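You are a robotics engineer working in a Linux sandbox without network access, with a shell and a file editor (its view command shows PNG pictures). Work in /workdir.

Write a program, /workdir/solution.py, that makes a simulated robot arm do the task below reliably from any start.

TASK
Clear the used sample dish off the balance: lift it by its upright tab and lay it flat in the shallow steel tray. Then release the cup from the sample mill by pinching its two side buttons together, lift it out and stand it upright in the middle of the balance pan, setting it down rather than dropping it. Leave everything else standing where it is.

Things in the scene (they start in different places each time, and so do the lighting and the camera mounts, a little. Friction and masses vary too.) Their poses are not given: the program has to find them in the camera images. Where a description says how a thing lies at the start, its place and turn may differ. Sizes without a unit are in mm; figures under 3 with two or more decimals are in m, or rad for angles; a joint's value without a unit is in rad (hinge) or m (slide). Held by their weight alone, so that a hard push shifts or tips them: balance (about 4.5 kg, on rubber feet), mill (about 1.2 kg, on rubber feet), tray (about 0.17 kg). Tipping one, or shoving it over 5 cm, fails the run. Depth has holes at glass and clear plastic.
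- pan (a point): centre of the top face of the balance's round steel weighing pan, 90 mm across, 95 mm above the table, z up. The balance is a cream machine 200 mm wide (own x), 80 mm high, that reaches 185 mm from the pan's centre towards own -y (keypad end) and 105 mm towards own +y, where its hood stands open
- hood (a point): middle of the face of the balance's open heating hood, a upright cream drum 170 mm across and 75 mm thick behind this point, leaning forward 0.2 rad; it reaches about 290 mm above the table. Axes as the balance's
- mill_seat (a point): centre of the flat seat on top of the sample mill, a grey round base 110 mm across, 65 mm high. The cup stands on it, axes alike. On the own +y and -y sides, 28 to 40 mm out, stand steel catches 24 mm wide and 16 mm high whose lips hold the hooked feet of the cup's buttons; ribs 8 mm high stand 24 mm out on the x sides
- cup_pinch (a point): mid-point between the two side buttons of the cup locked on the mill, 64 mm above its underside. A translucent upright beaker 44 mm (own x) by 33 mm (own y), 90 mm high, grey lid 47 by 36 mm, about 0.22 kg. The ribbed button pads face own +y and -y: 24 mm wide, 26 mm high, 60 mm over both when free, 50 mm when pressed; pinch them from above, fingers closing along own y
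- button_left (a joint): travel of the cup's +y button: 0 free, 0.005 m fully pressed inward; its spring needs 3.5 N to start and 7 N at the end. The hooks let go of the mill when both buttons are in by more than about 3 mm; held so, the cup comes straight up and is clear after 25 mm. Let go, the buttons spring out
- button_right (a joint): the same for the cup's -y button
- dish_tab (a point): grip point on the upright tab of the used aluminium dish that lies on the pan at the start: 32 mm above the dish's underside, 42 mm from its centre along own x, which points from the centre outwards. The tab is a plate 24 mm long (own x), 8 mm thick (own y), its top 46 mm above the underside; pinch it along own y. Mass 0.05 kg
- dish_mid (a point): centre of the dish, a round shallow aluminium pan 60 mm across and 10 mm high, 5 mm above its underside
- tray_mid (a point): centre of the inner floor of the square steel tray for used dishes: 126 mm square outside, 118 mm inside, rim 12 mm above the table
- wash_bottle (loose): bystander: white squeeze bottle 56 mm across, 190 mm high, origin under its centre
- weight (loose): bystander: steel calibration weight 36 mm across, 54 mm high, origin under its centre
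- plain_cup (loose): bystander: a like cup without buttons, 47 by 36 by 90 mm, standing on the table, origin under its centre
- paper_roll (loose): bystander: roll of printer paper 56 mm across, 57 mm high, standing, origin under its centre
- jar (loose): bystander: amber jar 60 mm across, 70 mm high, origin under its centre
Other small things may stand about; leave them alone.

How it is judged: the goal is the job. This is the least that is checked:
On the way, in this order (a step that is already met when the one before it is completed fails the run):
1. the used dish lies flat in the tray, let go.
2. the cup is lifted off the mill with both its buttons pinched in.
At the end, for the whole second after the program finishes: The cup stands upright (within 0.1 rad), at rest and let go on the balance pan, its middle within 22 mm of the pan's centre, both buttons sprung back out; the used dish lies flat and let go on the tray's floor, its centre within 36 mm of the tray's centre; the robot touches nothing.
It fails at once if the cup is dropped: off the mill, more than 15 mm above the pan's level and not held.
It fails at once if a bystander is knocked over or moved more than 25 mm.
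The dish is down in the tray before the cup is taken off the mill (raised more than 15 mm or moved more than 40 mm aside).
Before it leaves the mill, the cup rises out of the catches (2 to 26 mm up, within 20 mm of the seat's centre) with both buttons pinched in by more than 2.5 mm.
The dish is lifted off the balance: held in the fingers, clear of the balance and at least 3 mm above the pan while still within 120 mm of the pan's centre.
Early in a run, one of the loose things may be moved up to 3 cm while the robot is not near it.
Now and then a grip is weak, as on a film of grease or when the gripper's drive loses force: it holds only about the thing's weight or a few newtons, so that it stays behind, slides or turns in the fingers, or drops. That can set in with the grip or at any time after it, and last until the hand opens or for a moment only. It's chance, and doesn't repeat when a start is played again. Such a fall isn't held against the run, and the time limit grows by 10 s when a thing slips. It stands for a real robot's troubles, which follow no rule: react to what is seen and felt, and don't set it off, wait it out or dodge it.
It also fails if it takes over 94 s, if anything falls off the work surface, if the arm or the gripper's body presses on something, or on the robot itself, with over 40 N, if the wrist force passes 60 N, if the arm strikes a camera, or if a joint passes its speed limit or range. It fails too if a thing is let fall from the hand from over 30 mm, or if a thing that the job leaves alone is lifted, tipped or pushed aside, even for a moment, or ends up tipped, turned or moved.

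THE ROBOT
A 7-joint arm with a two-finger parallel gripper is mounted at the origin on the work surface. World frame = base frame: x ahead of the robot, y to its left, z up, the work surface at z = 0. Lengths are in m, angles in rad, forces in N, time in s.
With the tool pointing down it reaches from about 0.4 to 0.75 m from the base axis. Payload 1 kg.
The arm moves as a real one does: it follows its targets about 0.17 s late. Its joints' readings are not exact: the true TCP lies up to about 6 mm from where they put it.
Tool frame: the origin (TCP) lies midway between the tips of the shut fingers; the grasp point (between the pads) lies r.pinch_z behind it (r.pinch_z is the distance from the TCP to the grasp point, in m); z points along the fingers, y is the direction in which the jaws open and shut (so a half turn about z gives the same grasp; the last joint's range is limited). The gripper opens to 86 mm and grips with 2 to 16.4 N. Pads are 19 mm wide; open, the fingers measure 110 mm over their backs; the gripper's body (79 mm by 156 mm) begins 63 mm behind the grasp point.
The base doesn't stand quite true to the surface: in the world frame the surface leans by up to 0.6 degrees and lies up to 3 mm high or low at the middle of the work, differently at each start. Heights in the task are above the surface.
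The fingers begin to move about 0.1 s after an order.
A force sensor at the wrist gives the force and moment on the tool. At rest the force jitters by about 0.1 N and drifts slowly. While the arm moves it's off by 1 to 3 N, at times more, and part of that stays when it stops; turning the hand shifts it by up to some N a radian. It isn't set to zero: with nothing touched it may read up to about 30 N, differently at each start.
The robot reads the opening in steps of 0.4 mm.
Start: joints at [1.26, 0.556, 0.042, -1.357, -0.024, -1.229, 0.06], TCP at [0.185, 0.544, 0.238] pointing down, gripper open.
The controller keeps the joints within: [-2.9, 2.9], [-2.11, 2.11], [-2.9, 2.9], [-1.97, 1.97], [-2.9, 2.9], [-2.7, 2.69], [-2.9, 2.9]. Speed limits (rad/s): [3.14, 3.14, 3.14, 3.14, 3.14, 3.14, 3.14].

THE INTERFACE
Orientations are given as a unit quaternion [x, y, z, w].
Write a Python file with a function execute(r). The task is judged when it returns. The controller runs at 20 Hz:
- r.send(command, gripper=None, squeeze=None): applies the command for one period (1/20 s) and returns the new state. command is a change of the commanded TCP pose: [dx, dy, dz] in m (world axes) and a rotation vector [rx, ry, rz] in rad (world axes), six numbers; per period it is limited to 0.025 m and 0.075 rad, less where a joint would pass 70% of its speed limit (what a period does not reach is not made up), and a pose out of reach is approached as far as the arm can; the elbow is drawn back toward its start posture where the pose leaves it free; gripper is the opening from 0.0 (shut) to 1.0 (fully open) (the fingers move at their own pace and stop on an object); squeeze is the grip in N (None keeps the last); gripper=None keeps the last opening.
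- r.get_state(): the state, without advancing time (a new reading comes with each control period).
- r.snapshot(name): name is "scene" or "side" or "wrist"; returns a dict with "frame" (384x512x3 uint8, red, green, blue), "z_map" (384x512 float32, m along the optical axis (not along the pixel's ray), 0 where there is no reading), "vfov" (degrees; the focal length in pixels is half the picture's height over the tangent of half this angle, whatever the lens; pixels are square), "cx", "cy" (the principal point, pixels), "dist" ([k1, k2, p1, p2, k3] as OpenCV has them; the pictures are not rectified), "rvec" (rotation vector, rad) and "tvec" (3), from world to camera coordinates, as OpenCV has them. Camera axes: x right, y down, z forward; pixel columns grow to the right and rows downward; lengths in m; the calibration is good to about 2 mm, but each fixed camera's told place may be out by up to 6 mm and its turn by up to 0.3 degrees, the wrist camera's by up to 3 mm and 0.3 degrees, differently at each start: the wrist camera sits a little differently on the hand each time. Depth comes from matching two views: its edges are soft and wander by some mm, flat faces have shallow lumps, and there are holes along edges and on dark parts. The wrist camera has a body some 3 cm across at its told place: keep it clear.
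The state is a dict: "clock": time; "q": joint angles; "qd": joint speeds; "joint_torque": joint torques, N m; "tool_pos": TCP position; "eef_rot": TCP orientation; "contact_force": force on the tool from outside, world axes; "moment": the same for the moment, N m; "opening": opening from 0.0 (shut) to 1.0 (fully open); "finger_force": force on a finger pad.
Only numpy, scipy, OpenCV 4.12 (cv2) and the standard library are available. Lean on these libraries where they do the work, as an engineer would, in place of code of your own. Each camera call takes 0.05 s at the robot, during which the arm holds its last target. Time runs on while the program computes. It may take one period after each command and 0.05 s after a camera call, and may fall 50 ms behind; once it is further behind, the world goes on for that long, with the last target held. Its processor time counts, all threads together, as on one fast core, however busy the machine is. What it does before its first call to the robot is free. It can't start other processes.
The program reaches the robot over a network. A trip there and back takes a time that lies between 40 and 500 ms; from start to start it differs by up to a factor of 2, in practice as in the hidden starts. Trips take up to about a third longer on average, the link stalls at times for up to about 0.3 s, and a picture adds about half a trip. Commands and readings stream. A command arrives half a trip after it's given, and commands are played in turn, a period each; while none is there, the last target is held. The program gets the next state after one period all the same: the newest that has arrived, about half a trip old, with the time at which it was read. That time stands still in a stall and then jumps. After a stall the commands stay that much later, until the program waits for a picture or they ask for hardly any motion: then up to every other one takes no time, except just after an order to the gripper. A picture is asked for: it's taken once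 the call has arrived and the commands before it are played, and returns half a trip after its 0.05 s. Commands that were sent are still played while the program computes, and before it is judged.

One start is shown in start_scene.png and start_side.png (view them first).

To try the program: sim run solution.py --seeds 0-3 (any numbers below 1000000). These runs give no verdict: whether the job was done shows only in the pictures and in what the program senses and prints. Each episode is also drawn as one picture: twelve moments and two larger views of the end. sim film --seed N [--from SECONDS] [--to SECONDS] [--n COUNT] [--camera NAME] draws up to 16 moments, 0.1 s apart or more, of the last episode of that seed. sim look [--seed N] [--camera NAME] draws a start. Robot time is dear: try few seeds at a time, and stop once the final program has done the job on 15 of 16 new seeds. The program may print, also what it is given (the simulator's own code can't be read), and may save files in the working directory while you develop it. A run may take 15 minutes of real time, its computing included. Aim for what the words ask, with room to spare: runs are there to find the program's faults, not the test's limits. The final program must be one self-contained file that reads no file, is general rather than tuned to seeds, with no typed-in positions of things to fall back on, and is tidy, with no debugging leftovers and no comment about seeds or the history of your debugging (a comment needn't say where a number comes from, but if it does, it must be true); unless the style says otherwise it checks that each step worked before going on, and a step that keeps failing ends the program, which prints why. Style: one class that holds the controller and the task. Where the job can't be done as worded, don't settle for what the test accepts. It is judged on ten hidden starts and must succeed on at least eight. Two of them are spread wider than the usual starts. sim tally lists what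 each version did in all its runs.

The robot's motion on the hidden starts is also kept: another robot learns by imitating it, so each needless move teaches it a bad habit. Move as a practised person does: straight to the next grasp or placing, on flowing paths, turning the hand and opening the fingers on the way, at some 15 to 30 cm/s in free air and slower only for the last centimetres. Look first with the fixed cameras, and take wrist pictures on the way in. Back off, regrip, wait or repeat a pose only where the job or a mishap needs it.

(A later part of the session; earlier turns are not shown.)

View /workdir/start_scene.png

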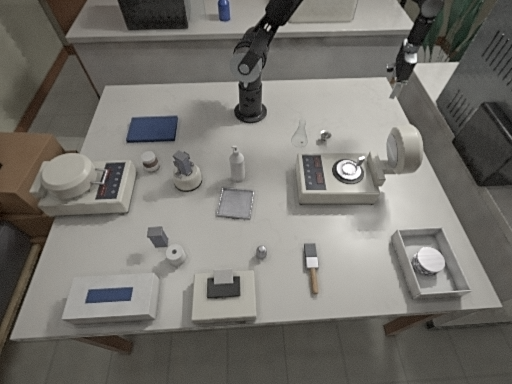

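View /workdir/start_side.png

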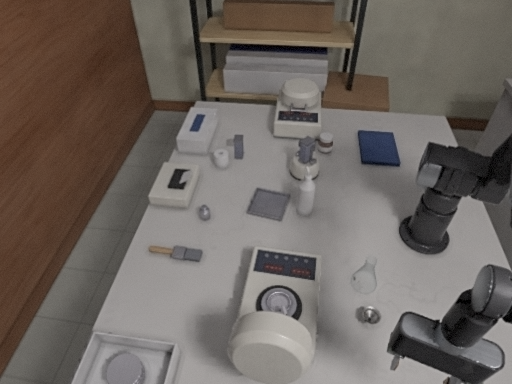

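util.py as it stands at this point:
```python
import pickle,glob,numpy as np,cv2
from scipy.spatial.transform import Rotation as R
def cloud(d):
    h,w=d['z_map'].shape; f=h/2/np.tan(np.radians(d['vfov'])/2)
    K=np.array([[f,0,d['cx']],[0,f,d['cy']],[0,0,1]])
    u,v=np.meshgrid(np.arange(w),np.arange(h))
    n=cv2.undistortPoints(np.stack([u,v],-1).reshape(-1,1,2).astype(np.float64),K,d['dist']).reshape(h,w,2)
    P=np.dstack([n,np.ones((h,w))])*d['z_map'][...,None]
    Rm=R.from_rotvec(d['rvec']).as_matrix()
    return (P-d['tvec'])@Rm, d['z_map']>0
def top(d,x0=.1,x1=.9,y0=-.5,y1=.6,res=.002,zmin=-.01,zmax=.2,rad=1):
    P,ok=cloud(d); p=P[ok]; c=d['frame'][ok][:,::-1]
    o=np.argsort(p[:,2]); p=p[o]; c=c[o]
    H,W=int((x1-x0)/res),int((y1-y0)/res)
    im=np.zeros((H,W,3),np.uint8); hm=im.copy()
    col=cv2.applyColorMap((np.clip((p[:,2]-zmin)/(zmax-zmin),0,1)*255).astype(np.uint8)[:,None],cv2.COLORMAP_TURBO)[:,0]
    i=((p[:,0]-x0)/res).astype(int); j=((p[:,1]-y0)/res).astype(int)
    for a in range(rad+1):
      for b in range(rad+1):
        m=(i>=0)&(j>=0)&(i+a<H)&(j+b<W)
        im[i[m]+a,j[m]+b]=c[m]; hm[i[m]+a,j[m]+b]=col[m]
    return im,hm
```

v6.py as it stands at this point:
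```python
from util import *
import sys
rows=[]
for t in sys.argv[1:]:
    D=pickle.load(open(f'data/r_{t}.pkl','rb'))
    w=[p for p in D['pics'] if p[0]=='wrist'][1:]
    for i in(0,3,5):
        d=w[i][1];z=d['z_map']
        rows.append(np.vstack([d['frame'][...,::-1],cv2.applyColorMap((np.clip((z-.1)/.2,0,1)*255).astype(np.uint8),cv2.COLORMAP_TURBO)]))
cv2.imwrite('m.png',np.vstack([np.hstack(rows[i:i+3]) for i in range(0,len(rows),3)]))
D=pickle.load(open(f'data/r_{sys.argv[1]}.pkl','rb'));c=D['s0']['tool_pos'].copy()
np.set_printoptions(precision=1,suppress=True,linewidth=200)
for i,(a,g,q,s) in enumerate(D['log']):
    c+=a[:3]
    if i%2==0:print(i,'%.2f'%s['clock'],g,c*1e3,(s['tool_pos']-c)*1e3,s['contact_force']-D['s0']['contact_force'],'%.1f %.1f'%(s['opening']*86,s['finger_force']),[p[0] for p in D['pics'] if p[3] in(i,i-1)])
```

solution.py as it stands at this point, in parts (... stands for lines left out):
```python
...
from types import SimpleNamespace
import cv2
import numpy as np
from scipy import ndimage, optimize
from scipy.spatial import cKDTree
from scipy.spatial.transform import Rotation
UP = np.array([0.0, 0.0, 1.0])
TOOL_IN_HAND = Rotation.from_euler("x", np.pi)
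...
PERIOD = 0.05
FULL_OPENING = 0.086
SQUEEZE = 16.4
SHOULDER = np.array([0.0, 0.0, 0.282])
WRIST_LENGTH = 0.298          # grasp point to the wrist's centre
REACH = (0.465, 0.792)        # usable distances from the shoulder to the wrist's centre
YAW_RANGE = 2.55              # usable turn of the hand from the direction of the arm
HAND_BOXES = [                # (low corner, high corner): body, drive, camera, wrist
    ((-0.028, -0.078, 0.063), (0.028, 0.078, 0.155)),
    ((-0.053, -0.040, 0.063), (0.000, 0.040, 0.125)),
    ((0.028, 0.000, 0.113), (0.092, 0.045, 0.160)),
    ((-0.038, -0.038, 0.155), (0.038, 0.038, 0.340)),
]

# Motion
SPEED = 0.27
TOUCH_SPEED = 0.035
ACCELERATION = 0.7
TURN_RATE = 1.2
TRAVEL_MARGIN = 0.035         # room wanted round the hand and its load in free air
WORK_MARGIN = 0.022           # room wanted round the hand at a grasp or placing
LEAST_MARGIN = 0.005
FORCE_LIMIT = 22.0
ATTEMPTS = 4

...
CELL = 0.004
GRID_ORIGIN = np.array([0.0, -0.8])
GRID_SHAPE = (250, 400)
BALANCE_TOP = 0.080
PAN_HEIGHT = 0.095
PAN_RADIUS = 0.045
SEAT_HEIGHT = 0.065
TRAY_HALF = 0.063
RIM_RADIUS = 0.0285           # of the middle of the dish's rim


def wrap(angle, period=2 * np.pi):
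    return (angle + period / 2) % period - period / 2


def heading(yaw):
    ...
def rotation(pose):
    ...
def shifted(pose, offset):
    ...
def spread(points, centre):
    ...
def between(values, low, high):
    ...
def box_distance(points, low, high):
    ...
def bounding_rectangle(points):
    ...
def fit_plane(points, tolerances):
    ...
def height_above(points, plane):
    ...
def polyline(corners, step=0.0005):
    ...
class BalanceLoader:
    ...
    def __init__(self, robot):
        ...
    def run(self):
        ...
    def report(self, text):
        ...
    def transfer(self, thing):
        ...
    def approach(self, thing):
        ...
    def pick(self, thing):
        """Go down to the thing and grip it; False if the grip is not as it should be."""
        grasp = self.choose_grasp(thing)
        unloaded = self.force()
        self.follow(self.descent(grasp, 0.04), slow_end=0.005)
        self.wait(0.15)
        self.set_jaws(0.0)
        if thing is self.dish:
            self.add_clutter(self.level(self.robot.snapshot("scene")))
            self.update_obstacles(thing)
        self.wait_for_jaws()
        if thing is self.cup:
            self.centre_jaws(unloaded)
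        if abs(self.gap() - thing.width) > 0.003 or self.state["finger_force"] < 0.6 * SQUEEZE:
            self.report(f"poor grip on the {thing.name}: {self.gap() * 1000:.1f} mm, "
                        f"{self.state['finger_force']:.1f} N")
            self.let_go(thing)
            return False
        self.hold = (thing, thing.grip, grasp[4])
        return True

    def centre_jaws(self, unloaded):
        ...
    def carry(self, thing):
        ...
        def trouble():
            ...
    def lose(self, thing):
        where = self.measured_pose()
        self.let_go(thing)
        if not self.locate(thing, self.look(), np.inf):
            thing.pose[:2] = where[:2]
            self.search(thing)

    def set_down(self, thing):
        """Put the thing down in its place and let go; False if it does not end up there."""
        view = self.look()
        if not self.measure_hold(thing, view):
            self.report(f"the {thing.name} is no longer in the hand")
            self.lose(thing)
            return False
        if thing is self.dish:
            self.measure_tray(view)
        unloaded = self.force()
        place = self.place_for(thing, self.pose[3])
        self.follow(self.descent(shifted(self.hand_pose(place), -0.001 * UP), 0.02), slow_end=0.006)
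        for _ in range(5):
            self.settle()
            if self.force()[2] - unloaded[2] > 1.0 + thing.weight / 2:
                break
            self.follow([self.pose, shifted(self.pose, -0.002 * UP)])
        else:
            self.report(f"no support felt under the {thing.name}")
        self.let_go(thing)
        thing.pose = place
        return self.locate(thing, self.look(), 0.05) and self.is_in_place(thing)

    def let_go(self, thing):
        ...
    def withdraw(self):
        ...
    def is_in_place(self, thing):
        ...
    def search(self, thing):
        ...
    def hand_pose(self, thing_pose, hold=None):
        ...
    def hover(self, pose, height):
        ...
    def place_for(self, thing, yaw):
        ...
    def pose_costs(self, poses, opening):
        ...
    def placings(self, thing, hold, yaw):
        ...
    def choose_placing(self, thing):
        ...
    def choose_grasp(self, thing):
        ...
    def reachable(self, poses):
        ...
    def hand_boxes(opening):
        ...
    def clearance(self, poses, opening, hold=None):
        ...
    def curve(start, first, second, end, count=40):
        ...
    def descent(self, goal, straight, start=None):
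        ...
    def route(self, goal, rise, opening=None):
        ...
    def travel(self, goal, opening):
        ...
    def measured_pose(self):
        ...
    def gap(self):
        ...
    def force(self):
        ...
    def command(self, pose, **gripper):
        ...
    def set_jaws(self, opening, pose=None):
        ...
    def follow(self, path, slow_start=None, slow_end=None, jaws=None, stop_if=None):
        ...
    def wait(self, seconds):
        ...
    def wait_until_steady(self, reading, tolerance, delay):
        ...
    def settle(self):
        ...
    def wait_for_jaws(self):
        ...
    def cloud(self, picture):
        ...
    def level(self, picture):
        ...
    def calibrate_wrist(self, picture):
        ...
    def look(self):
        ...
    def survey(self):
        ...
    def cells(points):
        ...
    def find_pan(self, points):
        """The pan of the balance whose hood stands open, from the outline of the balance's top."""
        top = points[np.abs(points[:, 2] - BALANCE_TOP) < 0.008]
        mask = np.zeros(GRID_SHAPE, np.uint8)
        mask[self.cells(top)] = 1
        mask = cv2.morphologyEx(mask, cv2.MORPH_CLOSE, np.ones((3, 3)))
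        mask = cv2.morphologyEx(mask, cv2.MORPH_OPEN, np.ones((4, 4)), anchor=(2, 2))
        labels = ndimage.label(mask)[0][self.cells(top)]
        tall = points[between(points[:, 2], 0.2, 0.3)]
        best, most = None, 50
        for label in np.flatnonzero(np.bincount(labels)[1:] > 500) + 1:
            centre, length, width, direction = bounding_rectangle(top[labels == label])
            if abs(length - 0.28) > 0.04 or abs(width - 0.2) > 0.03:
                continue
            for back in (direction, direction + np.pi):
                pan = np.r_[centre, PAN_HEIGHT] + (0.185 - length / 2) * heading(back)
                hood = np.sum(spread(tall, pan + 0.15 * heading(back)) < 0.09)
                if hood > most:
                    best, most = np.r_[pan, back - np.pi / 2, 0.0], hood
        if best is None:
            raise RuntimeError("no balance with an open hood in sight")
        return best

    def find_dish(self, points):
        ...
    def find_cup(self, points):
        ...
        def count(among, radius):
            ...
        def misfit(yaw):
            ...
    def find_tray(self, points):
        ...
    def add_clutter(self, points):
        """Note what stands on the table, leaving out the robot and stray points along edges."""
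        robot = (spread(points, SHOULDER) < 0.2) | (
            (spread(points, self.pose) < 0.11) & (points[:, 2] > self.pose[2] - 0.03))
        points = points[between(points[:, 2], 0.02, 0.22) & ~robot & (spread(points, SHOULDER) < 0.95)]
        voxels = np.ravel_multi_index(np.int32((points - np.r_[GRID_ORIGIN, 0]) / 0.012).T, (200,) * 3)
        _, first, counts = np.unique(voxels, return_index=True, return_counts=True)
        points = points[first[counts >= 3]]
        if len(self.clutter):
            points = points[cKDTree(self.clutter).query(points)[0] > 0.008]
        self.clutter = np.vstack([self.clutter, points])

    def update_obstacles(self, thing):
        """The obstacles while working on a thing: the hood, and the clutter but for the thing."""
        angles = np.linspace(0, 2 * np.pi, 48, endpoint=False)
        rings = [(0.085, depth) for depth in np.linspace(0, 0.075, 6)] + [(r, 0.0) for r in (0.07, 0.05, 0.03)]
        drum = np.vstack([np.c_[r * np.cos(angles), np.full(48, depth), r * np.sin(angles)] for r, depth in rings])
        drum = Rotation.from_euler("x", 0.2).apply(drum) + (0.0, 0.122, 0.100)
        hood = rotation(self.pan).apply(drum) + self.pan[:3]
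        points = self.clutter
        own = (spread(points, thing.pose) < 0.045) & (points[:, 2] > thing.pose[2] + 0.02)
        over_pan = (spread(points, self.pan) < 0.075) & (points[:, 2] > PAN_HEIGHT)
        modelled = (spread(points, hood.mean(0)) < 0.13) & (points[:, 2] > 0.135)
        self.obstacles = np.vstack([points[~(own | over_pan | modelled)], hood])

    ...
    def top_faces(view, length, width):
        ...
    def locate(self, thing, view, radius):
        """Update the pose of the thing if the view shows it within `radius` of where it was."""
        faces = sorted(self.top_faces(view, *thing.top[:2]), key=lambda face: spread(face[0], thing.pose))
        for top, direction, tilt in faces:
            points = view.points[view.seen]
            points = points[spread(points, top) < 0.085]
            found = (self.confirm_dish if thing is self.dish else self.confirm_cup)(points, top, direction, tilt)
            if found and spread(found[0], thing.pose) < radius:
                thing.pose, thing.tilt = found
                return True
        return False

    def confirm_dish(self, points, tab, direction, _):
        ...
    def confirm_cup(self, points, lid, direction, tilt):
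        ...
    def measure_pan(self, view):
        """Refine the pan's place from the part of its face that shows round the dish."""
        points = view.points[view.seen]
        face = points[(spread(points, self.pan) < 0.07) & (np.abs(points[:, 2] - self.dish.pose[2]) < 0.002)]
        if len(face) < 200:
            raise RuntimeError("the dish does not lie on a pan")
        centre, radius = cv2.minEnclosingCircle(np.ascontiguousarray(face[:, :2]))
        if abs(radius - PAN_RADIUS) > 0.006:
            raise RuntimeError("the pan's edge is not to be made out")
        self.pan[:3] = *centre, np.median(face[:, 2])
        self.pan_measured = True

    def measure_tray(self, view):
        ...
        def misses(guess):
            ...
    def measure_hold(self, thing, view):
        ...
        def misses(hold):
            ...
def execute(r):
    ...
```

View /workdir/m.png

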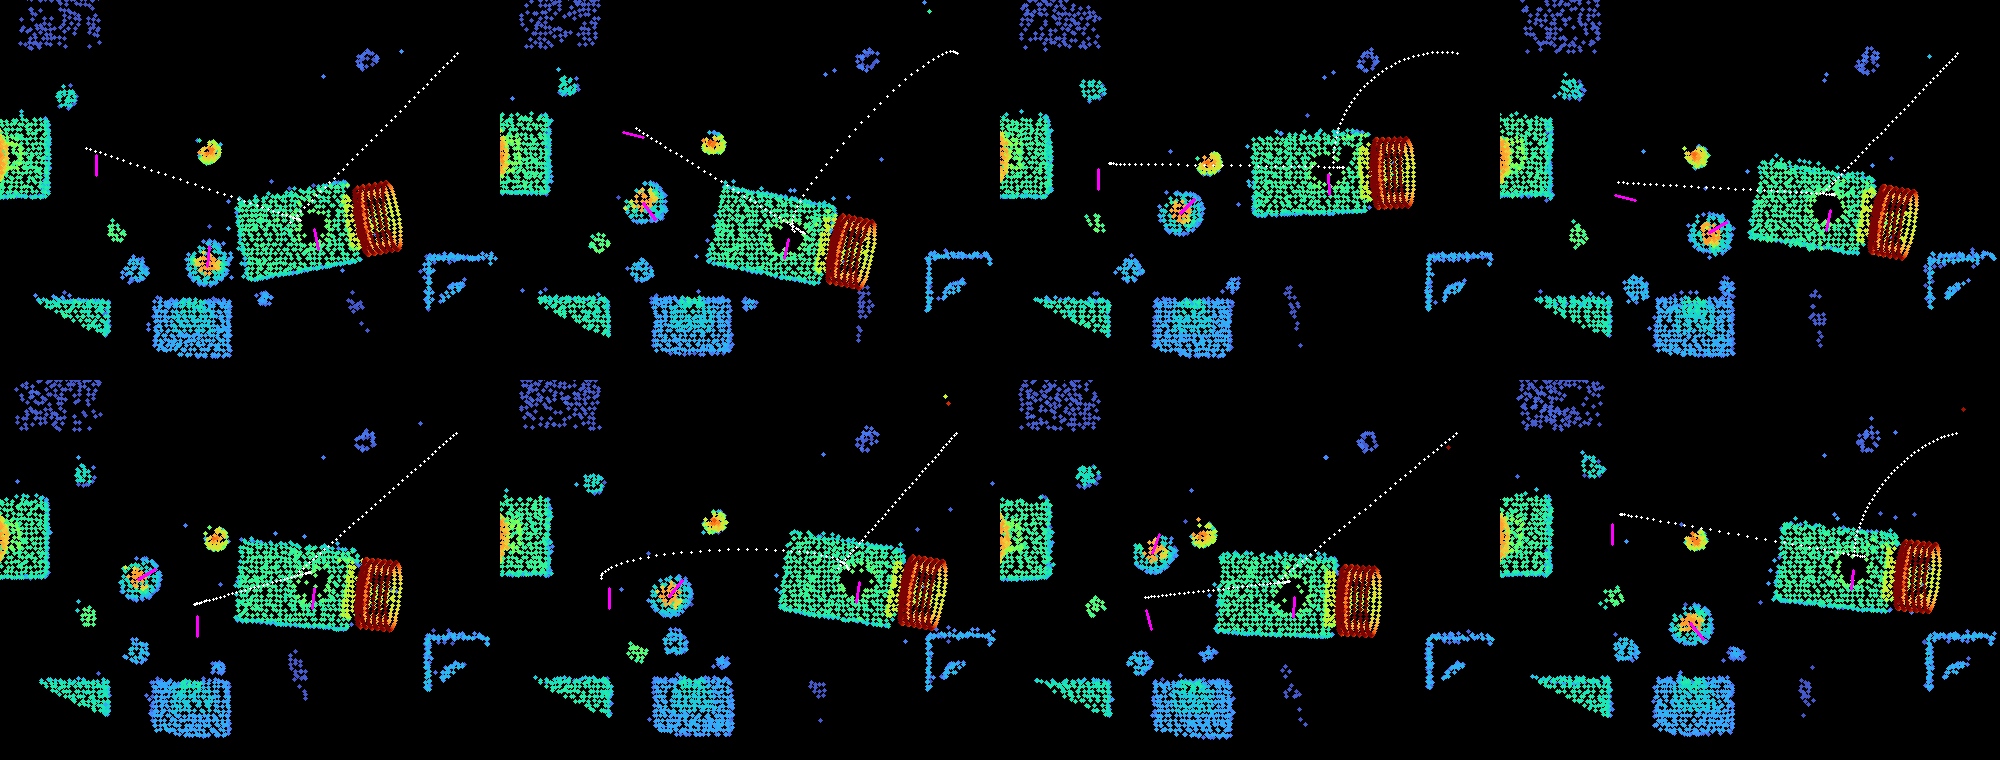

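```bash
cd /workdir; python3 - <<'E'
s=open('solution.py').read()
s=s.replace("np.ones((4, 4)), anchor=(2, 2))","np.ones((5, 5)))")
s=s.replace("(spread(points, self.pose) < 0.11) & (points[:, 2] > self.pose[2] - 0.03))","(spread(points, self.pose) < 0.15) & (points[:, 2] > self.pose[2] - 0.07))")
s=s.replace("""        points = points[first[counts >= 3]]
""","""        points = points[first[counts >= 3]]
        points = points[cKDTree(points).query_ball_point(points, 0.025, return_length=True) >= 3]
        # The wash bottle's spout is too thin for the depth map: raise tall things to its height.
        tall = points[(points[:, 2] > 0.15) & (spread(points, self.cup.pose) > 0.06)]
        points = np.vstack([points, tall * (1, 1, 0) + BOTTLE_HEIGHT * UP])
""")
s=s.replace("TRAY_HALF = 0.063\n","TRAY_HALF = 0.063\nBOTTLE_HEIGHT = 0.190\n")
s=s.replace("(points[:, 2] > PAN_HEIGHT)\n        modelled","(points[:, 2] > BALANCE_TOP + 0.005)\n        modelled")
open('solution.py','w').write(s)
E
cat > run.sh <<'E'
#!/bin/bash
cat solution.py rec.py $2 > dev.py; sim run dev.py --seeds $1
E
chmod +x run.sh; mkdir -p old; mv data/r_* old/; ./run.sh 0-2
```

```text
seed 0: ran (5.97 s, 0.33 s of it while the program computed)
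  peaks (forces smoothed over 0.04 s; joint_speed as a share of its limit): {'wrist_N': 0.99, 'joint_speed': 0.22}
  printed:
      4.2 s  stopped: the pan's edge is not to be made out
    TAG 062495
seed 1: ran (6.07 s, 0.14 s of it while the program computed)
  peaks (forces smoothed over 0.04 s; joint_speed as a share of its limit): {'wrist_N': 1.15, 'joint_speed': 0.16}
  printed:
      4.1 s  stopped: the pan's edge is not to be made out
    TAG 018093
seed 2: ran (5.05 s, 0.19 s of it while the program computed)
  peaks (forces smoothed over 0.04 s; joint_speed as a share of its limit): {'wrist_N': 1.04, 'joint_speed': 0.16}
  printed:
      3.2 s  stopped: the pan's edge is not to be made out
    TAG 004668
seed 0 drawn, picture: /workdir/pics/film_13_0.png
seed 1 drawn, picture: /workdir/pics/film_13_1.png
seed 2 drawn, picture: /workdir/pics/film_13_2.png
3 run
```

```bash
cd /workdir; python3 - <<'E'
s=open('solution.py').read()
s=s.replace("""        points = view.points[view.seen]
        face = points[(spread(points, self.pan) < 0.07) & (np.abs(points[:, 2] - self.dish.pose[2]) < 0.002)]
""","""        level = (view.seen & (spread(view.points, self.pan) < 0.07)
                 & (np.abs(view.points[..., 2] - self.dish.pose[2]) < 0.002))
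        face = view.points[ndimage.binary_opening(level, np.ones((3, 3)))]
""")
open('solution.py','w').write(s)
E
cat > rp.py <<'E'
from util import *
import solution as S,time
np.set_printoptions(precision=4,suppress=True,linewidth=200)
class Fake:
    pinch_z=.0115
    def __init__(s,D):s.D=D;s.i=-1
    def get_state(s):return s.D['pics'][s.i][2] if s.i>=0 else s.D['s0']
    def snapshot(s,n):
        s.i+=1;assert s.D['pics'][s.i][0]==n;return s.D['pics'][s.i][1]
def load(t):
    D=pickle.load(open(f'data/r_{t}.pkl','rb'));f=Fake(D);b=S.BalanceLoader(f);b.survey();return D,f,b
def view(f,b,i):
    f.i=i-1;return b.look()
E
python3 -c "
from rp import *
for t in ['062495','018093','004668']:
    D,f,b=load(t);print(b.pan,b.dish.pose);t=time.process_time();v=view(f,b,3);t1=time.process_time();print(b.locate(b.dish,v,.06),b.dish.pose,b.dish.tilt);t2=time.process_time();b.measure_pan(v);print(b.pan,t1-t,t2-t1)
" && ./run.sh 0-2
```

```text
[ 0.6439  0.118   0.095  -0.203   0.    ] [ 0.6439  0.118   0.095  -1.3719  0.    ]
True [ 0.6517  0.1089  0.1009 -1.3432  0.    ] 0.01714168138941903
[ 0.6522  0.1134  0.1008 -0.203   0.    ] 0.06848447999999996 0.2229076000000001
[0.6222 0.185  0.095  0.1733 0.    ] [0.6222 0.185  0.095  0.997  0.    ]
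True [0.6225 0.1764 0.0958 0.896  0.    ] 0.005491078198164349
[0.6222 0.1786 0.0955 0.1733 0.    ] 0.05830820999999986 0.30344529
[ 0.5751  0.2219  0.095  -0.1748  0.    ] [ 0.5751  0.2219  0.095  -0.3313  0.    ]
True [ 0.5779  0.2081  0.0967 -0.493   0.    ] 0.00853145392704158
[ 0.5749  0.2105  0.0968 -0.1748  0.    ] 0.07360188000000001 0.27194417000000026
seed 0: ran (23.95 s, 0.25 s of it while the program computed)
  peaks (forces smoothed over 0.04 s; joint_speed as a share of its limit): {'wrist_N': 6.45, 'joint_speed': 0.46}
  printed:
      9.1 s  hold 0.96 -0.0408 0.0292 0.097 (was 0.100)
     11.3 s  the dish is in its place
     18.1 s  hold 0.99 0.0004 0.0614 -0.009 (was 0.000)
     20.5 s  the cup is in its place
     22.0 s  done
    TAG 062495
seed 1: ran (26.27 s, 0.34 s of it while the program computed)
  peaks (forces smoothed over 0.04 s; joint_speed as a share of its limit): {'wrist_N': 9.45, 'joint_speed': 0.32}
  printed:
      9.5 s  hold 0.96 -0.0406 0.0318 -0.006 (was 0.000)
     12.5 s  the dish is in its place
     19.9 s  hold 1.00 0.0022 0.0631 -0.002 (was 0.000)
     22.7 s  the cup is in its place
     24.3 s  done
    TAG 018093
seed 2: ran (23.7 s, 0.41 s of it while the program computed)
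  peaks (forces smoothed over 0.04 s; joint_speed as a share of its limit): {'wrist_N': 7.39, 'joint_speed': 0.32}
  printed:
      8.9 s  hold 0.96 -0.0405 0.0307 0.305 (was 0.300)
     11.4 s  the dish is in its place
     18.1 s  hold 0.99 0.0018 0.0644 -0.001 (was 0.000)
     20.5 s  the cup is in its place
     21.9 s  done
    TAG 004668
seed 0 drawn, picture: /workdir/pics/film_16_0.png
seed 1 drawn, picture: /workdir/pics/film_16_1.png
seed 2 drawn, picture: /workdir/pics/film_16_2.png
3 run
```

View /workdir/pics/film_16_0.png

```bash
cd /workdir; cat > lg.py <<'E'
from util import *
import sys
D=pickle.load(open(f'data/r_{sys.argv[1]}.pkl','rb'));c=D['s0']['tool_pos'].copy();a0,a1=float(sys.argv[2]),float(sys.argv[3]);st=int(sys.argv[4]) if len(sys.argv)>4 else 2
np.set_printoptions(precision=1,suppress=True,linewidth=200)
for i,(a,g,q,s) in enumerate(D['log']):
    c+=a[:3];M=R.from_quat(s['eef_rot']).as_matrix();yaw=np.arctan2(M[1,0],M[0,0])
    if (i%st==0 or g is not None) and a0<s['clock']<a1:print('%.2f'%s['clock'],'' if g is None else 'G%.2f'%g,c*1e3,(s['tool_pos']-c)*1e3,'v%.0f'%(np.linalg.norm(a[:3])*2e4),R.from_euler('z',-yaw).apply(s['contact_force']-D['s0']['contact_force']),'%.1f %.1f'%(s['opening']*86,s['finger_force']),[p[0] for p in D['pics'] if i-st<p[3]<=i] or '')
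E
python3 lg.py 018093 5 25
```

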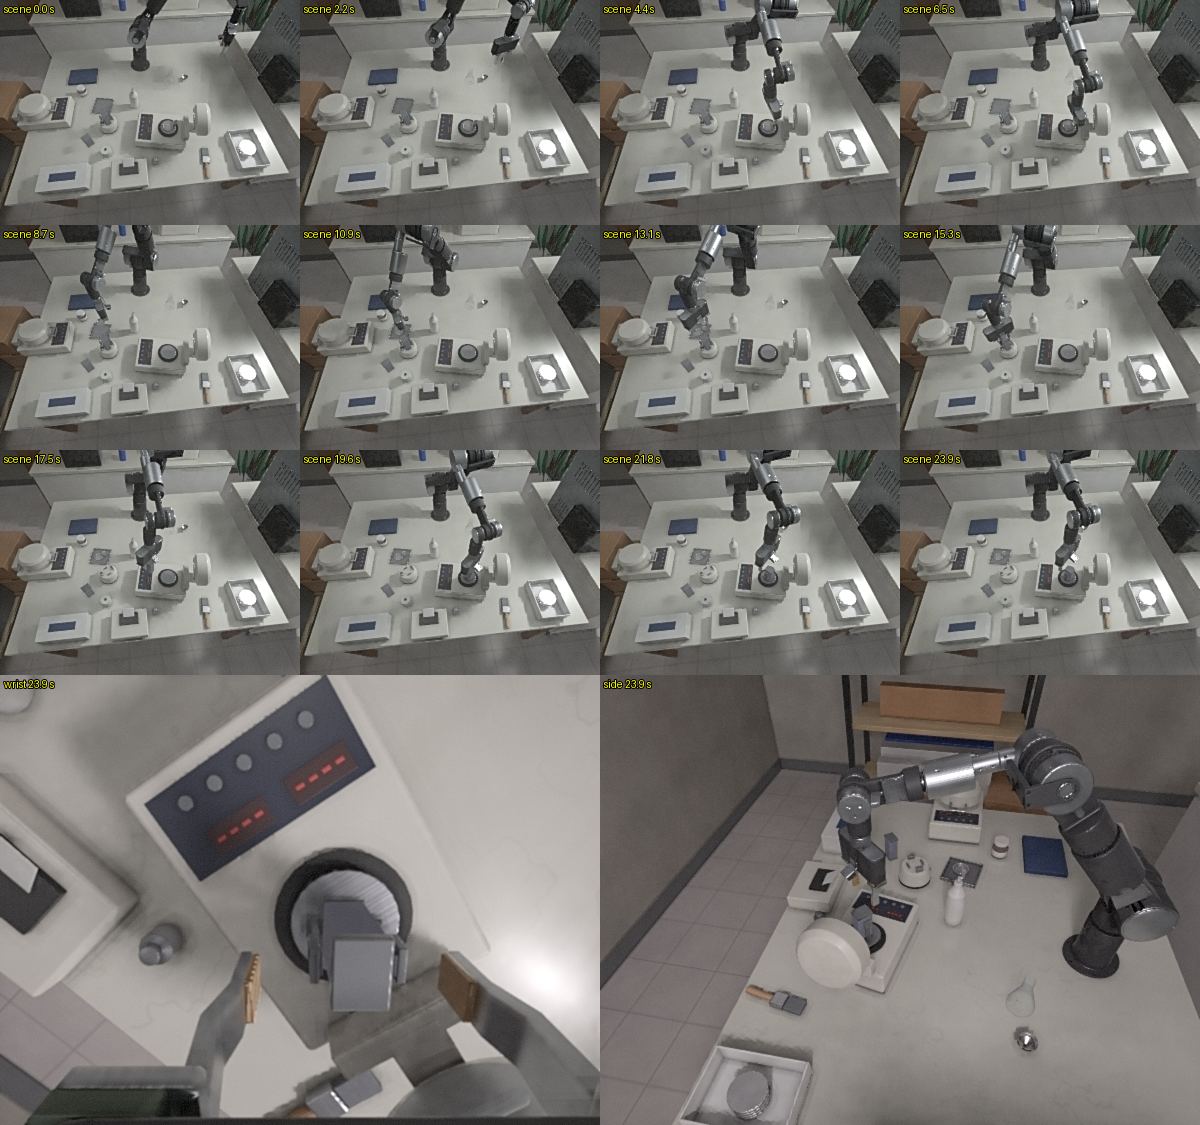

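```text
5.03  [596.2 144.  119.4] [ 3.3 -1.4 26.2] v36 [-0.7  0.2  0.4] 40.1 0.0 
5.14  [596.2 144.  116.8] [ 2.7 -1.6 18.6] v21 [-0.  -0.3  0.4] 40.1 0.0 
5.24  [596.2 144.  116.3] [ 2.  -1.5 12. ] v0 [ 0.6  0.6 -0.6] 40.1 0.0 
5.35  [596.2 144.  116.3] [ 1.9 -2.2  6.9] v0 [-0.7 -0.2  0.1] 40.1 0.0 
5.44 G0.00 [596.2 144.  116.3] [ 1.4 -1.6  3.7] v0 [-0.2  0.1  0.1] 40.1 0.0 
5.91  [596.2 144.  116.3] [ 1.2 -0.   0. ] v0 [-0.2  0.4 -0. ] 11.2 0.0 ['scene']
6.01  [596.2 144.  116.3] [ 1.3 -0.1  0. ] v0 [-0.3  0.5  0.8] 7.9 16.4 
6.11  [596.2 144.  116.3] [ 1.3 -0.1  0. ] v0 [-0.2  0.7  0.8] 7.9 16.4 
6.21  [596.2 144.  118. ] [ 1.4 -0.2 -1.7] v23 [-0.3  0.8  1.7] 7.9 16.4 
6.31  [596.2 144.  121.4] [ 1.4 -0.3 -5.2] v35 [-0.5  1.1  3.3] 7.9 16.4 
6.41  [596.2 144.  124.9] [ 1.4 -0.2 -8.7] v35 [-0.8  1.6  4.8] 7.9 16.4 
6.51  [596.2 144.  128.5] [  1.4  -0.3 -12.3] v37 [-1.   1.7  5.8] 7.9 16.4 
6.60  [597.4 143.2 132.4] [  0.2   0.4 -16. ] v45 [ 0.7  0.  -0.3] 7.9 16.4 
6.70  [600.2 139.4 136.6] [ -4.8   3.1 -18. ] v71 [-1.4  0.3 -0.4] 7.9 16.4 
6.79  [602.2 131.1 141.1] [ -7.5  11.3 -18.4] v107 [-0.3  0.4 -1. ] 7.9 16.4 
6.89  [602.4 117.2 145.6] [ -6.8  25.5 -18.4] v161 [-0.3  0.  -1. ] 7.9 16.4 
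6.98  [600.   96.2 149.8] [ -1.6  45.4 -17.6] v234 [ 0.1  0.4 -0.5] 7.9 16.4 
7.11  [595.3  70.4 153.2] [  6.4  64.1 -15.1] v270 [ 0.8  1.4 -0.2] 7.9 16.4 
7.21  [589.2  44.2 155.3] [ 13.9  79.2 -12.3] v270 [-0.4  1.2 -1.5] 7.9 16.4 
7.30  [582.3  18.1 156.5] [23.5 90.4 -7.1] v270 [ 0.2 -0.7 -0.7] 7.9 16.4 
7.41  [574.9  -7.8 156.9] [26.6 92.4 -3.4] v270 [-1.1 -0.  -0.1] 7.9 16.4 
7.50  [567.1 -33.7 156.8] [30.4 97.6 -0.9] v270 [-0.1 -0.2  0.6] 7.9 16.4 
7.60  [558.8 -59.4 156.1] [32.9 97.9  1.9] v270 [ 0.   0.4 -0.8] 7.9 16.4 
7.71  [550.3 -85.  155. ] [34.2 94.6  4.4] v270 [-0.2 -0.2 -0.2] 7.9 16.4 
7.81  [ 541.4 -110.4  153.3] [35.7 94.4  6.4] v270 [0.1 1.1 0.9] 7.9 16.4 
7.90  [ 532.3 -135.7  151.1] [37.6 95.8  8.5] v270 [-0.3  0.5  0. ] 7.9 16.4 
8.00  [ 522.9 -160.9  148.5] [38.8 95.2 10.4] v270 [-0.   1.1  0.2] 7.9 16.4 
8.11  [ 513.2 -185.9  145.2] [39.3 92.4 12.3] v270 [0.3 0.5 0. ] 7.9 16.4 
8.19  [ 503.3 -210.7  141.4] [41.9 95.9 14.6] v270 [ 0.9  1.  -1.2] 7.9 16.4 
8.27  [ 493.  -235.3  137. ] [ 45.3 101.4  17.4] v270 [-0.3  0.7 -0.3] 7.9 16.4 
8.37  [ 482.5 -259.6  131.9] [ 46.5 100.4  20. ] v270 [-0.2  0.7  0.4] 7.9 16.4 
8.50  [ 471.6 -283.6  125.9] [44.7 90.8 23.1] v270 [ 0.1  0.1 -1. ] 7.9 16.4 
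8.61  [ 460.4 -307.1  119. ] [45.8 87.  28.5] v270 [ 0.8  1.1 -1.1] 7.9 16.4 
8.71  [ 448.8 -330.1  110.8] [47.4 85.  32.7] v270 [-0.1 -0.1 -0.9] 7.9 16.4 
8.79  [ 437.3 -351.2  101.8] [49.4 85.3 37.3] v249 [ 0.2 -0.6 -0.7] 7.9 16.4 
8.88  [ 427.8 -367.3   93.4] [47.5 79.1 39.7] v187 [-0.8 -0.2 -0.6] 7.9 16.4 
9.00  [ 421.5 -377.3   87.2] [38.  61.6 36.5] v117 [-0.6 -0.1 -0.9] 7.9 16.4 
9.10  [ 418.4 -381.9   84.1] [27.9 44.2 30.6] v47 [-1.1 -0.2 -0.7] 7.9 16.4 
9.20  [ 417.8 -382.8   83.5] [17.8 26.1 22.7] v5 [ 0.2 -0.3  0.4] 7.9 16.4 
9.65  [ 418.  -383.    81.8] [2.1 0.6 3.4] v26 [-0.   0.  -0.2] 7.9 16.4 ['wrist']
9.75  [ 420.5 -384.9   75.2] [-0.6  2.3  9.3] v91 [0.1 0.2 0.1] 7.9 16.4 
9.86  [ 427.6 -390.2   64.5] [-7.8  7.5 19.6] v152 [-0.1  0.3 -0.1] 7.9 16.4 
9.92  [ 434.8 -395.7   53.2] [-15.   12.5  30.4] v136 [-0.2  0.5 -0.1] 7.9 16.4 
10.06  [ 437.2 -397.6   43.7] [-15.   12.3  33.8] v91 [0.5 0.3 0.5] 7.9 16.4 
10.16  [ 437.3 -397.6   36.9] [-9.7  8.4 31.4] v62 [-0.4  0.3  0.4] 7.9 16.4 
10.24  [ 437.3 -397.6   32.2] [-5.1  4.6 27.2] v42 [-0.2 -0.1  0.4] 7.9 16.4 
10.36  [ 437.3 -397.6   28.6] [-0.9  1.2 19.1] v35 [ 0.1 -0.7 -0.2] 7.9 16.4 
10.43  [ 437.3 -397.6   26.1] [-0.1  0.6 15.7] v20 [-0.   0.1  0.1] 7.9 16.4 
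10.56  [ 437.3 -397.6   25.6] [ 1.  -0.2  9.7] v0 [-0.4  0.  -1. ] 7.9 16.4 
10.66  [ 437.3 -397.6   25.6] [ 1.9 -0.9  6.1] v0 [-0.3  0.2 -0.3] 7.9 16.4 
10.73  [ 437.3 -397.6   25.6] [ 2.3 -1.2  3.9] v0 [-0.3  0.1 -0.6] 7.9 16.4 
10.86  [ 437.3 -397.6   25.6] [ 2.7 -1.5  1.9] v0 [ 0.2  0.2 -0.2] 7.9 16.4 
10.96  [ 437.3 -397.6   25.6] [ 3.  -1.8  1.7] v0 [ 0.2  0.1 -0.1] 7.9 16.4 
11.05  [ 437.3 -397.6   24.7] [ 3.  -1.8  2.5] v13 [ 0.1 -0.  -0.2] 7.9 16.4 
11.16  [ 437.3 -397.6   23.6] [ 2.2 -1.1  3. ] v7 [-0.  -0.  -0.8] 7.9 16.4 
11.24  [ 437.3 -397.6   23.6] [ 1.9 -0.9  2.8] v0 [-0.1  0.1 -0.4] 7.9 16.4 
11.36  [ 437.3 -397.6   23.6] [ 1.9 -0.9  2.7] v0 [0.2 0.5 3.3] 7.9 16.4 
11.46  [ 437.3 -397.6   23.6] [ 1.9 -1.   2.6] v0 [0.3 1.4 7.2] 7.9 16.4 
11.53  [ 437.3 -397.6   23.6] [ 1.9 -1.   2.6] v0 [0.4 1.5 8.3] 7.9 16.4 
11.66 G0.47 [ 437.3 -397.6   23.6] [ 1.9 -1.1  2.6] v0 [0.5 1.7 8.8] 7.9 16.4 
11.72  [ 437.3 -397.6   23.6] [ 1.9 -1.1  2.6] v0 [0.4 1.8 8.9] 7.9 16.4 
11.85  [ 437.3 -397.6   23.6] [ 1.9 -1.1  2.6] v0 [0.4 1.9 9.3] 7.9 16.4 
11.95  [ 437.3 -397.6   23.6] [ 2.6 -1.7  1.6] v0 [-0.5 -1.   0.9] 10.8 0.0 
12.06  [ 437.3 -397.6   23.6] [ 1.  -0.1 -0.4] v0 [-0.   0.3  0. ] 27.8 0.0 
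12.14  [ 437.3 -397.6   23.6] [ 1.3 -0.3 -0.1] v0 [-0.   0.2  0.1] 37.9 0.0 
12.66  [ 437.3 -397.6   25.4] [ 1.3 -0.4 -2.1] v26 [-0.2  0.3  0.5] 40.1 0.0 ['wrist']
12.75  [ 437.3 -397.6   30.5] [ 1.3 -0.3 -7.3] v57 [-0.4  0.4  0.4] 40.1 0.0 
12.82  [ 437.3 -397.6   38.2] [  1.3  -0.4 -14.9] v84 [-0.1  0.3  0.4] 40.1 0.0 
12.95  [ 437.3 -397.6   49.6] [  0.3   0.5 -26.4] v126 [0.1 0.1 0.6] 40.1 0.0 
13.06 G0.95 [ 438.  -396.9   66.7] [ -1.8   0.9 -40.7] v187 [-0.1  0.7 -0.6] 40.1 0.0 
13.15  [ 442.3 -391.9   89.4] [ -6.   -4.  -56.4] v251 [0.1 0.5 0.4] 40.1 0.0 
13.26  [ 452.  -380.9  111.6] [-15.6 -15.2 -68.6] v268 [ 0.9  0.  -1. ] 40.1 0.0 
13.34  [ 465.2 -365.8  129.5] [-28.3 -30.7 -74.7] v269 [ 0.1 -0.8 -1.2] 42.2 0.0 
13.44  [ 480.2 -348.6  143.7] [-42.3 -48.2 -69.7] v269 [-2.5  0.5 -0.8] 57.0 0.0 
13.56  [ 496.3 -330.3  155.2] [-49.2 -58.3 -56.2] v270 [-1.5 -0.3  1.1] 76.9 0.0 
13.66  [ 513.  -311.2  164.5] [-53.5 -63.9 -46. ] v270 [ 0.2 -0.9  0.4] 81.2 0.0 
13.75  [ 530.  -291.8  172.3] [-58.6 -69.8 -38.7] v270 [-0.2 -1.2  0.7] 81.9 0.0 
13.86  [ 547.3 -272.   178.6] [-59.2 -70.4 -30.7] v270 [-0.1 -0.2 -1.3] 81.9 0.0 
13.95  [ 564.7 -252.1  184. ] [-61.8 -73.2 -26.1] v270 [-0.7  1.2 -0.1] 81.9 0.0 
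14.06  [ 582.3 -232.1  188.3] [-61.4 -72.5 -20.7] v270 [-0.8 -0.5 -0.2] 81.9 0.0 
14.12  [ 599.9 -212.   191.9] [-67.5 -79.7 -17.4] v270 [-0.3  0.1 -0.3] 81.9 0.0 
14.26  [ 617.6 -191.8  194.7] [-61.2 -74.2  -8.2] v270 [-1.5 -0.6  2. ] 81.9 0.0 
14.32  [ 635.3 -171.5  196.8] [-69.1 -82.7  -7.6] v270 [-0.6  0.7  0.4] 81.9 0.0 
14.46  [ 653.1 -151.2  198.2] [-62.1 -74.5  -3. ] v270 [-0.4  2.  -0.5] 81.9 0.0 
14.56  [ 670.8 -130.9  198.8] [-62.5 -74.8  -0.3] v270 [-0.8  1.4 -0.7] 81.9 0.0 
14.65  [ 687.9 -111.4  198.4] [-63.8 -76.6   2.5] v251 [-0.7 -0.4  0.1] 81.9 0.0 
14.76  [701.5 -95.9 197.3] [-58.8 -72.    6. ] v189 [ 0.   0.3 -0.1] 81.9 0.0 
14.84  [710.4 -85.7 195.5] [-52.8 -65.4   8.7] v119 [-0.7  0.5  0.9] 81.9 0.0 
14.95  [714.4 -81.1 193.3] [-37.6 -47.8  10.9] v48 [-1.6 -0.6 -0.7] 81.9 0.0 
15.05  [715.1 -80.3 192.5] [-23.1 -30.5  10.5] v5 [-0.5  0.7  0.3] 81.9 0.0 
15.49  [715.  -80.4 190.8] [ 0.3 -3.4  4.4] v27 [-0.8 -0.3  0.1] 81.9 0.0 ['wrist']
15.53  [714.3 -81.5 183.7] [ 1.2 -1.8 11. ] v87 [-1.   0.1 -0.1] 81.9 0.0 
15.67  [712.4 -84.3 171.8] [ 3.6  2.5 21.9] v137 [-1.2 -0.1 -0.3] 81.9 0.0 
15.78  [710.9 -86.5 155.6] [ 5.3  5.2 37.4] v168 [-1.3  0.1 -0.4] 81.9 0.0 
15.88  [710.8 -86.7 141.9] [ 7.6  5.5 49.2] v124 [-1.2 -0.1  1. ] 81.9 0.0 
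15.99  [710.8 -86.7 132.6] [ 6.4  5.9 47.6] v83 [-1.  -0.5  0.3] 81.9 0.0 
16.07  [710.8 -86.7 126.4] [ 5.2  5.8 42.4] v56 [-1.6 -0.9 -0.8] 81.9 0.0 
16.19  [710.8 -86.7 122.2] [ 3.9  4.1 30.2] v39 [-1.5 -0.5 -0.4] 81.9 0.0 
16.29  [710.8 -86.7 118.9] [ 3.2  5.1 21.4] v31 [-0.9  0.7  0. ] 81.9 0.0 
16.39  [710.8 -86.7 117.6] [ 2.4  4.2 14.3] v7 [-0.9  0.6 -0.2] 81.9 0.0 
16.48  [710.8 -86.7 117.6] [1.8 1.4 9.7] v0 [-1.5  0.1 -0.6] 81.9 0.0 
16.59 G0.00 [710.8 -86.7 117.6] [ 1.2 -2.1  5.1] v0 [-1.3 -0.   0.1] 81.9 0.0 
16.68  [710.8 -86.7 117.6] [ 1.1 -1.9  2.4] v0 [-1.1 -0.1  0.4] 81.9 0.0 
16.77  [710.8 -86.7 117.6] [ 1.2 -0.9  1.2] v0 [-1.1 -0.1  0.1] 81.9 0.0 
16.85  [710.8 -86.7 117.6] [ 1.4 -0.7  0.5] v0 [-1.  0.  0.] 81.9 0.0 
16.98  [710.8 -86.7 117.6] [ 1.  -0.8 -0.7] v0 [-1.2 -0.3  0.4] 65.0 0.0 
17.08  [710.8 -86.7 117.6] [ 1.1 -0.8 -0.6] v0 [-2.1 -0.5  0.2] 49.1 16.4 
17.19  [710.8 -86.7 117.6] [ 1.3 -0.8 -0.7] v0 [-2.   0.4  4.5] 49.1 16.4 
17.29  [710.8 -86.7 119.1] [ 1.3 -0.8 -2.3] v21 [-2.4  0.3  7.2] 49.1 16.4 
17.39  [710.8 -86.7 122.4] [ 1.3 -0.8 -5.6] v35 [-2.2  0.2  6.5] 49.1 16.4 
17.46  [710.8 -86.7 125.9] [ 1.3 -0.8 -9.1] v35 [-2.3  0.2  6.6] 49.1 16.4 
17.57  [710.8 -86.7 129.4] [  1.3  -0.7 -12.6] v35 [-2.4  0.1  4.8] 49.1 16.4 
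17.68  [710.8 -86.7 132.9] [  1.2  -0.8 -16. ] v35 [-1.3 -0.4 -0.4] 49.1 16.4 
17.78  [710.8 -86.7 136.4] [ -0.1   0.1 -18.5] v35 [-0.2  0.1 -3.1] 49.1 16.4 
17.89  [710.8 -86.7 139.9] [ -0.3   0.3 -17.3] v35 [ 0.5  0.7 -2.2] 49.1 16.4 
17.98  [710.8 -86.7 143.8] [ -1.2   0.1 -17.5] v41 [-1.2  0.1 -2.1] 49.1 16.4 
18.09  [710.6 -86.3 149.1] [ -0.1  -0.5 -17.5] v59 [-0.  -0.1 -2.4] 49.1 16.4 
18.19  [709.6 -83.4 156.3] [  1.5  -3.5 -20.1] v86 [-0.6  0.1 -1.8] 49.1 16.4 
18.28  [706.8 -75.1 164.2] [  4.6 -11.9 -24.4] v131 [-1.   0.3 -2.2] 49.1 16.4 
18.38  [701.6 -59.9 171.9] [  9.9 -27.1 -27.8] v196 [-0.9 -0.  -2.3] 49.1 16.4 
18.48  [694.  -37.6 178.8] [ 17.3 -49.  -29.6] v259 [-1.  -0.3 -2.1] 49.1 16.4 
18.59  [685.5 -12.5 183.8] [ 24.5 -72.3 -26. ] v270 [-1.6 -0.1 -3.3] 49.1 16.4 
18.69  [676.8  12.8 187.3] [ 32.7 -91.4 -19.1] v270 [ 0.5 -2.  -1.2] 49.1 16.4 
18.79  [668.1  38.3 189.6] [ 34.8 -96.6 -14.6] v270 [-1.2 -0.5 -1. ] 49.1 16.4 
18.88  [659.4  63.8 191. ] [ 36.5 -96.5 -11.3] v270 [-1.  -0.1 -1.3] 49.1 16.4 
18.99  [650.7  89.3 191.6] [ 36.8 -95.5  -5.5] v270 [-1.7  0.2 -2.5] 49.1 16.4 
19.08  [642.  114.8 191.3] [ 37.6 -98.8  -1.6] v267 [-0.3 -0.9 -2.6] 49.1 16.4 
19.19  [634.3 137.5 190. ] [ 35.8 -93.1   2.3] v228 [-1.4 -0.9 -2.6] 49.1 16.4 
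19.27  [628.6 154.1 188. ] [ 34.1 -88.3   5.7] v158 [ 0.4  0.  -2.2] 49.1 16.4 
19.38  [625.4 163.7 185.3] [ 27.8 -70.6   9.1] v87 [-0.2 -0.4 -2.2] 49.1 16.4 
19.48  [624.4 166.6 183.3] [ 20.1 -48.2  11. ] v23 [-1.7 -0.7 -2.4] 49.1 16.4 
19.95  [624.3 166.8 182.6] [ 2.4 -2.1  3.3] v7 [-0.9 -0.2 -2.3] 49.1 16.4 ['wrist']
20.05  [624.3 168.6 179.1] [ 2.1 -3.9  6.4] v55 [-1.2 -0.2 -2.4] 49.1 16.4 
20.16  [624.4 174.8 171.7] [ 2.  -9.5 13.8] v105 [-1.1  0.1 -2.2] 49.1 16.4 
20.25  [624.4 178.2 163.2] [  2.  -12.7  21.9] v85 [-0.9 -0.2 -2.3] 49.1 16.4 
20.34  [624.4 178.3 156.7] [  2.5 -11.7  27.2] v59 [-0.8 -0.5 -1.6] 49.1 16.4 
20.46  [624.4 178.3 152.2] [ 1.7 -6.5 23.9] v41 [-0.3 -0.1 -3. ] 49.1 16.4 
20.54  [624.4 178.3 148.7] [ 1.  -2.1 20.6] v35 [-0.8  0.7 -1.6] 49.1 16.4 
20.65  [624.4 178.3 146.4] [ 0.6 -0.2 14.7] v17 [-1.4  0.1 -2.5] 49.1 16.4 
20.76  [624.4 178.3 146.1] [ 1.  -0.7  9.1] v0 [-1.2 -0.4 -2.4] 49.1 16.4 
20.85  [624.4 178.3 146.1] [ 1.3 -0.6  5.5] v0 [-1.1 -0.3 -2.4] 49.1 16.4 
20.96  [624.4 178.3 146.1] [ 1.2 -0.7  2.3] v0 [-1.2  0.  -2.6] 49.1 16.4 
21.04  [624.4 178.3 146.1] [ 1.4 -1.   1.2] v0 [-0.9 -0.2 -1.1] 49.1 16.4 
21.14  [624.4 178.3 145.8] [ 1.6 -0.9  1.6] v6 [-1.1 -0.2 -0.9] 49.1 16.4 
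21.26  [624.4 178.3 144.5] [ 1.6 -1.   2.9] v13 [-1.2  0.1 -0.4] 49.1 16.4 
21.36  [624.4 178.3 144.1] [ 1.6 -1.   3.2] v0 [-1.3  0.   0. ] 49.1 16.4 
21.46  [624.4 178.3 144.1] [ 1.7 -0.9  3.2] v0 [-1.3 -0.6  1.2] 49.1 16.4 
21.55  [624.4 178.3 144.1] [ 1.8 -0.9  3.1] v0 [-1.6 -1.   4. ] 49.1 16.4 
21.63  [624.4 178.3 144.1] [ 1.8 -0.9  3.1] v0 [-1.8 -1.7  6.6] 49.1 16.4 
21.74  [624.4 178.3 144.1] [ 1.9 -0.8  3.1] v0 [-2.3 -2.   7.4] 49.1 16.4 
21.79 G0.95 [624.4 178.3 144.1] [ 1.9 -0.8  3.1] v0 [-2.1 -1.7  7.5] 49.1 16.4 
21.86  [624.4 178.3 144.1] [ 1.9 -0.8  3.1] v0 [-2.2 -1.9  7.9] 49.1 16.4 
21.96  [624.4 178.3 144.1] [ 1.9 -0.8  3.1] v0 [-2.2 -2.1  8. ] 49.1 16.4 
22.06  [624.4 178.3 144.1] [ 1.9 -0.8  3.1] v0 [-2.5 -2.   8.2] 49.1 16.4 
22.16  [624.4 178.3 144.1] [ 2.2 -0.1  2.8] v0 [-1.4 -1.6  4. ] 59.2 2.1 
22.26  [624.4 178.3 144.1] [ 0.9  1.2 -0.5] v0 [-1.1  0.3 -0.2] 76.2 0.0 
22.71  [624.4 178.3 144.5] [ 1.2  0.1 -1.2] v8 [-1.1  0.1 -0. ] 81.9 0.0 ['wrist']
22.81  [624.4 178.3 147. ] [ 1.3 -0.2 -3.5] v31 [-0.8  0.2  0.3] 81.9 0.0 
22.91  [624.4 178.3 150.7] [ 1.1 -0.4 -7.4] v39 [-0.8  0.3  0.2] 81.9 0.0 
23.01  [624.4 178.3 155.9] [  0.8  -0.5 -12.3] v56 [-0.8  0.3  0.5] 81.9 0.0 
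23.11  [624.4 178.3 163.5] [ -0.4  -1.  -20. ] v84 [-1.4  0.4 -0.1] 81.9 0.0 
23.19  [624.4 178.3 174.9] [ -1.9  -1.3 -30.9] v125 [-0.9  0.1 -0.6] 81.9 0.0 
23.30  [625.  174.6 190.6] [ -1.4   2.8 -40.1] v175 [-0.9  0.4  0.4] 81.9 0.0 
23.41  [627.1 163.  205.6] [ -2.3  14.5 -45.6] v190 [-1.2  0.   0.2] 81.9 0.0 
23.50  [628.7 153.9 216.2] [ -3.7  23.7 -46.5] v123 [-0.9 -0.5 -1.1] 81.9 0.0 
23.59  [629.2 150.9 222.6] [ -3.6  25.6 -40. ] v54 [-1.7  0.3  0.5] 81.9 0.0 
23.71  [629.2 150.7 224.1] [ -1.3  17.3 -25. ] v6 [-1.1  0.1 -0.1] 81.9 0.0 
23.81  [629.2 150.7 224.1] [  0.6   6.4 -13.5] v0 [-0.6 -1.4  0.1] 81.9 0.0 
23.91  [629.2 150.7 224.1] [ 1.8  0.6 -5.3] v0 [-1.1 -0.4  0.3] 81.9 0.0 
24.01  [629.2 150.7 224.1] [ 1.5  0.2 -1.6] v0 [-1.1  0.5  0.2] 81.9 0.0 
24.10  [629.2 150.7 224.1] [ 1.1  0.4 -0.8] v0 [-1.3 -0.2 -0.1] 81.9 0.0 
24.20  [629.2 150.7 224.1] [ 1.  -0.  -0.5] v0 [-1.2  0.   0.2] 81.9 0.0
```

```bash
cd /workdir; python3 - <<'E'
s=open('solution.py').read()
a=s.index("        for _ in range(5):\n            self.settle()");b=s.index("        self.let_go(thing)\n        thing.pose = place")
s=s[:a]+"""        for _ in range(round(0.010 / CREEP_SPEED / PERIOD)):
            if self.force()[2] - unloaded[2] > 1.3:
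                break
            self.command(shifted(self.pose, -CREEP_SPEED * PERIOD * UP))
        else:
            self.report(f"no support felt under the {thing.name}")
"""+s[b:]
s=s.replace("TOUCH_SPEED = 0.035\n","TOUCH_SPEED = 0.035\nCREEP_SPEED = 0.003\n")
s=s.replace("shifted(self.hand_pose(place), -0.001 * UP)","self.hand_pose(place)")
open('solution.py','w').write(s)
E
./run.sh 3-10 | grep -v drawn
```

```text
seed 3: ran (24.35 s, 0.34 s of it while the program computed)
  peaks (forces smoothed over 0.04 s; joint_speed as a share of its limit): {'wrist_N': 5.81, 'joint_speed': 0.22}
  printed:
      9.5 s  hold 0.96 -0.0411 0.0297 0.211 (was 0.200)
     11.9 s  the dish is in its place
     19.1 s  hold 0.99 0.0015 0.0643 0.013 (was 0.000)
     21.1 s  the cup is in its place
     22.6 s  done
    TAG 056819
seed 4: ran (20.66 s, 0.5 s of it while the program computed)
  peaks (forces smoothed over 0.04 s; joint_speed as a share of its limit): {'wrist_N': 11.91, 'joint_speed': 0.44}
  printed:
      9.9 s  hold 0.96 -0.0388 0.0343 -0.008 (was 0.000)
     13.2 s  the dish is in its place
     17.8 s  the cup slipped: gap 49.4 mm
     18.7 s  stopped: no room to grasp and place the cup
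    TAG 141278
seed 5: ran (25.19 s, 0.42 s of it while the program computed)
  peaks (forces smoothed over 0.04 s; joint_speed as a share of its limit): {'wrist_N': 8.73, 'joint_speed': 0.3}
  printed:
      8.0 s  hold 0.97 -0.0380 0.0403 -0.007 (was 0.000)
     12.3 s  no support felt under the dish
     13.2 s  the dish is in its place
     20.4 s  hold 1.00 -0.0012 0.0715 -0.008 (was 0.000)
     21.9 s  the cup is in its place
     23.4 s  done
    TAG 027799
seed 6: ran (19.96 s, 0.29 s of it while the program computed)
  peaks (forces smoothed over 0.04 s; joint_speed as a share of its limit): {'wrist_N': 11.97, 'joint_speed': 0.21}
  printed:
      8.5 s  hold 0.97 -0.0382 0.0350 0.002 (was 0.000)
     12.2 s  the dish is in its place
     16.9 s  the cup slipped: gap 49.1 mm
     18.1 s  stopped: no room to grasp and place the cup
    TAG 063154
seed 7: ran (30.81 s, 0.55 s of it while the program computed)
  peaks (forces smoothed over 0.04 s; joint_speed as a share of its limit): {'wrist_N': 3.01, 'joint_speed': 0.42}
  printed:
      9.6 s  hold 0.98 -0.0426 0.0392 0.280 (was 0.300)
     13.9 s  no support felt under the dish
     15.1 s  the dish is in its place
     22.6 s  hold 0.99 0.0036 0.0724 -0.007 (was 0.000)
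     26.7 s  no support felt under the cup
     27.4 s  the cup is in its place
     28.9 s  done
    TAG 033666
seed 8: ran (24.89 s, 0.38 s of it while the program computed)
  peaks (forces smoothed over 0.04 s; joint_speed as a share of its limit): {'wrist_N': 10.08, 'joint_speed': 0.3}
  printed:
      8.4 s  hold 0.95 -0.0419 0.0341 -0.153 (was 0.000)
     10.7 s  the dish is in its place
     19.1 s  hold 0.99 0.0023 0.0643 0.007 (was 0.000)
     21.6 s  the cup is in its place
     23.1 s  done
    TAG 002366
seed 9: ran (24.01 s, 0.43 s of it while the program computed)
  peaks (forces smoothed over 0.04 s; joint_speed as a share of its limit): {'wrist_N': 4.38, 'joint_speed': 0.43}
  printed:
      8.3 s  hold 0.98 -0.0395 0.0325 -0.110 (was 0.300)
     10.4 s  the dish is in its place
     18.3 s  hold 0.99 0.0017 0.0639 0.003 (was 0.000)
     20.5 s  the cup is in its place
     22.2 s  done
    TAG 062784
seed 10: ran (23.08 s, 0.49 s of it while the program computed)
  peaks (forces smoothed over 0.04 s; joint_speed as a share of its limit): {'wrist_N': 3.95, 'joint_speed': 0.27}
  printed:
      8.6 s  hold 0.97 -0.0407 0.0305 0.199 (was 0.200)
     10.8 s  the dish is in its place
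     17.8 s  hold 1.00 0.0006 0.0631 0.012 (was 0.000)
     19.8 s  the cup is in its place
     21.3 s  done
    TAG 040282
8 run
```

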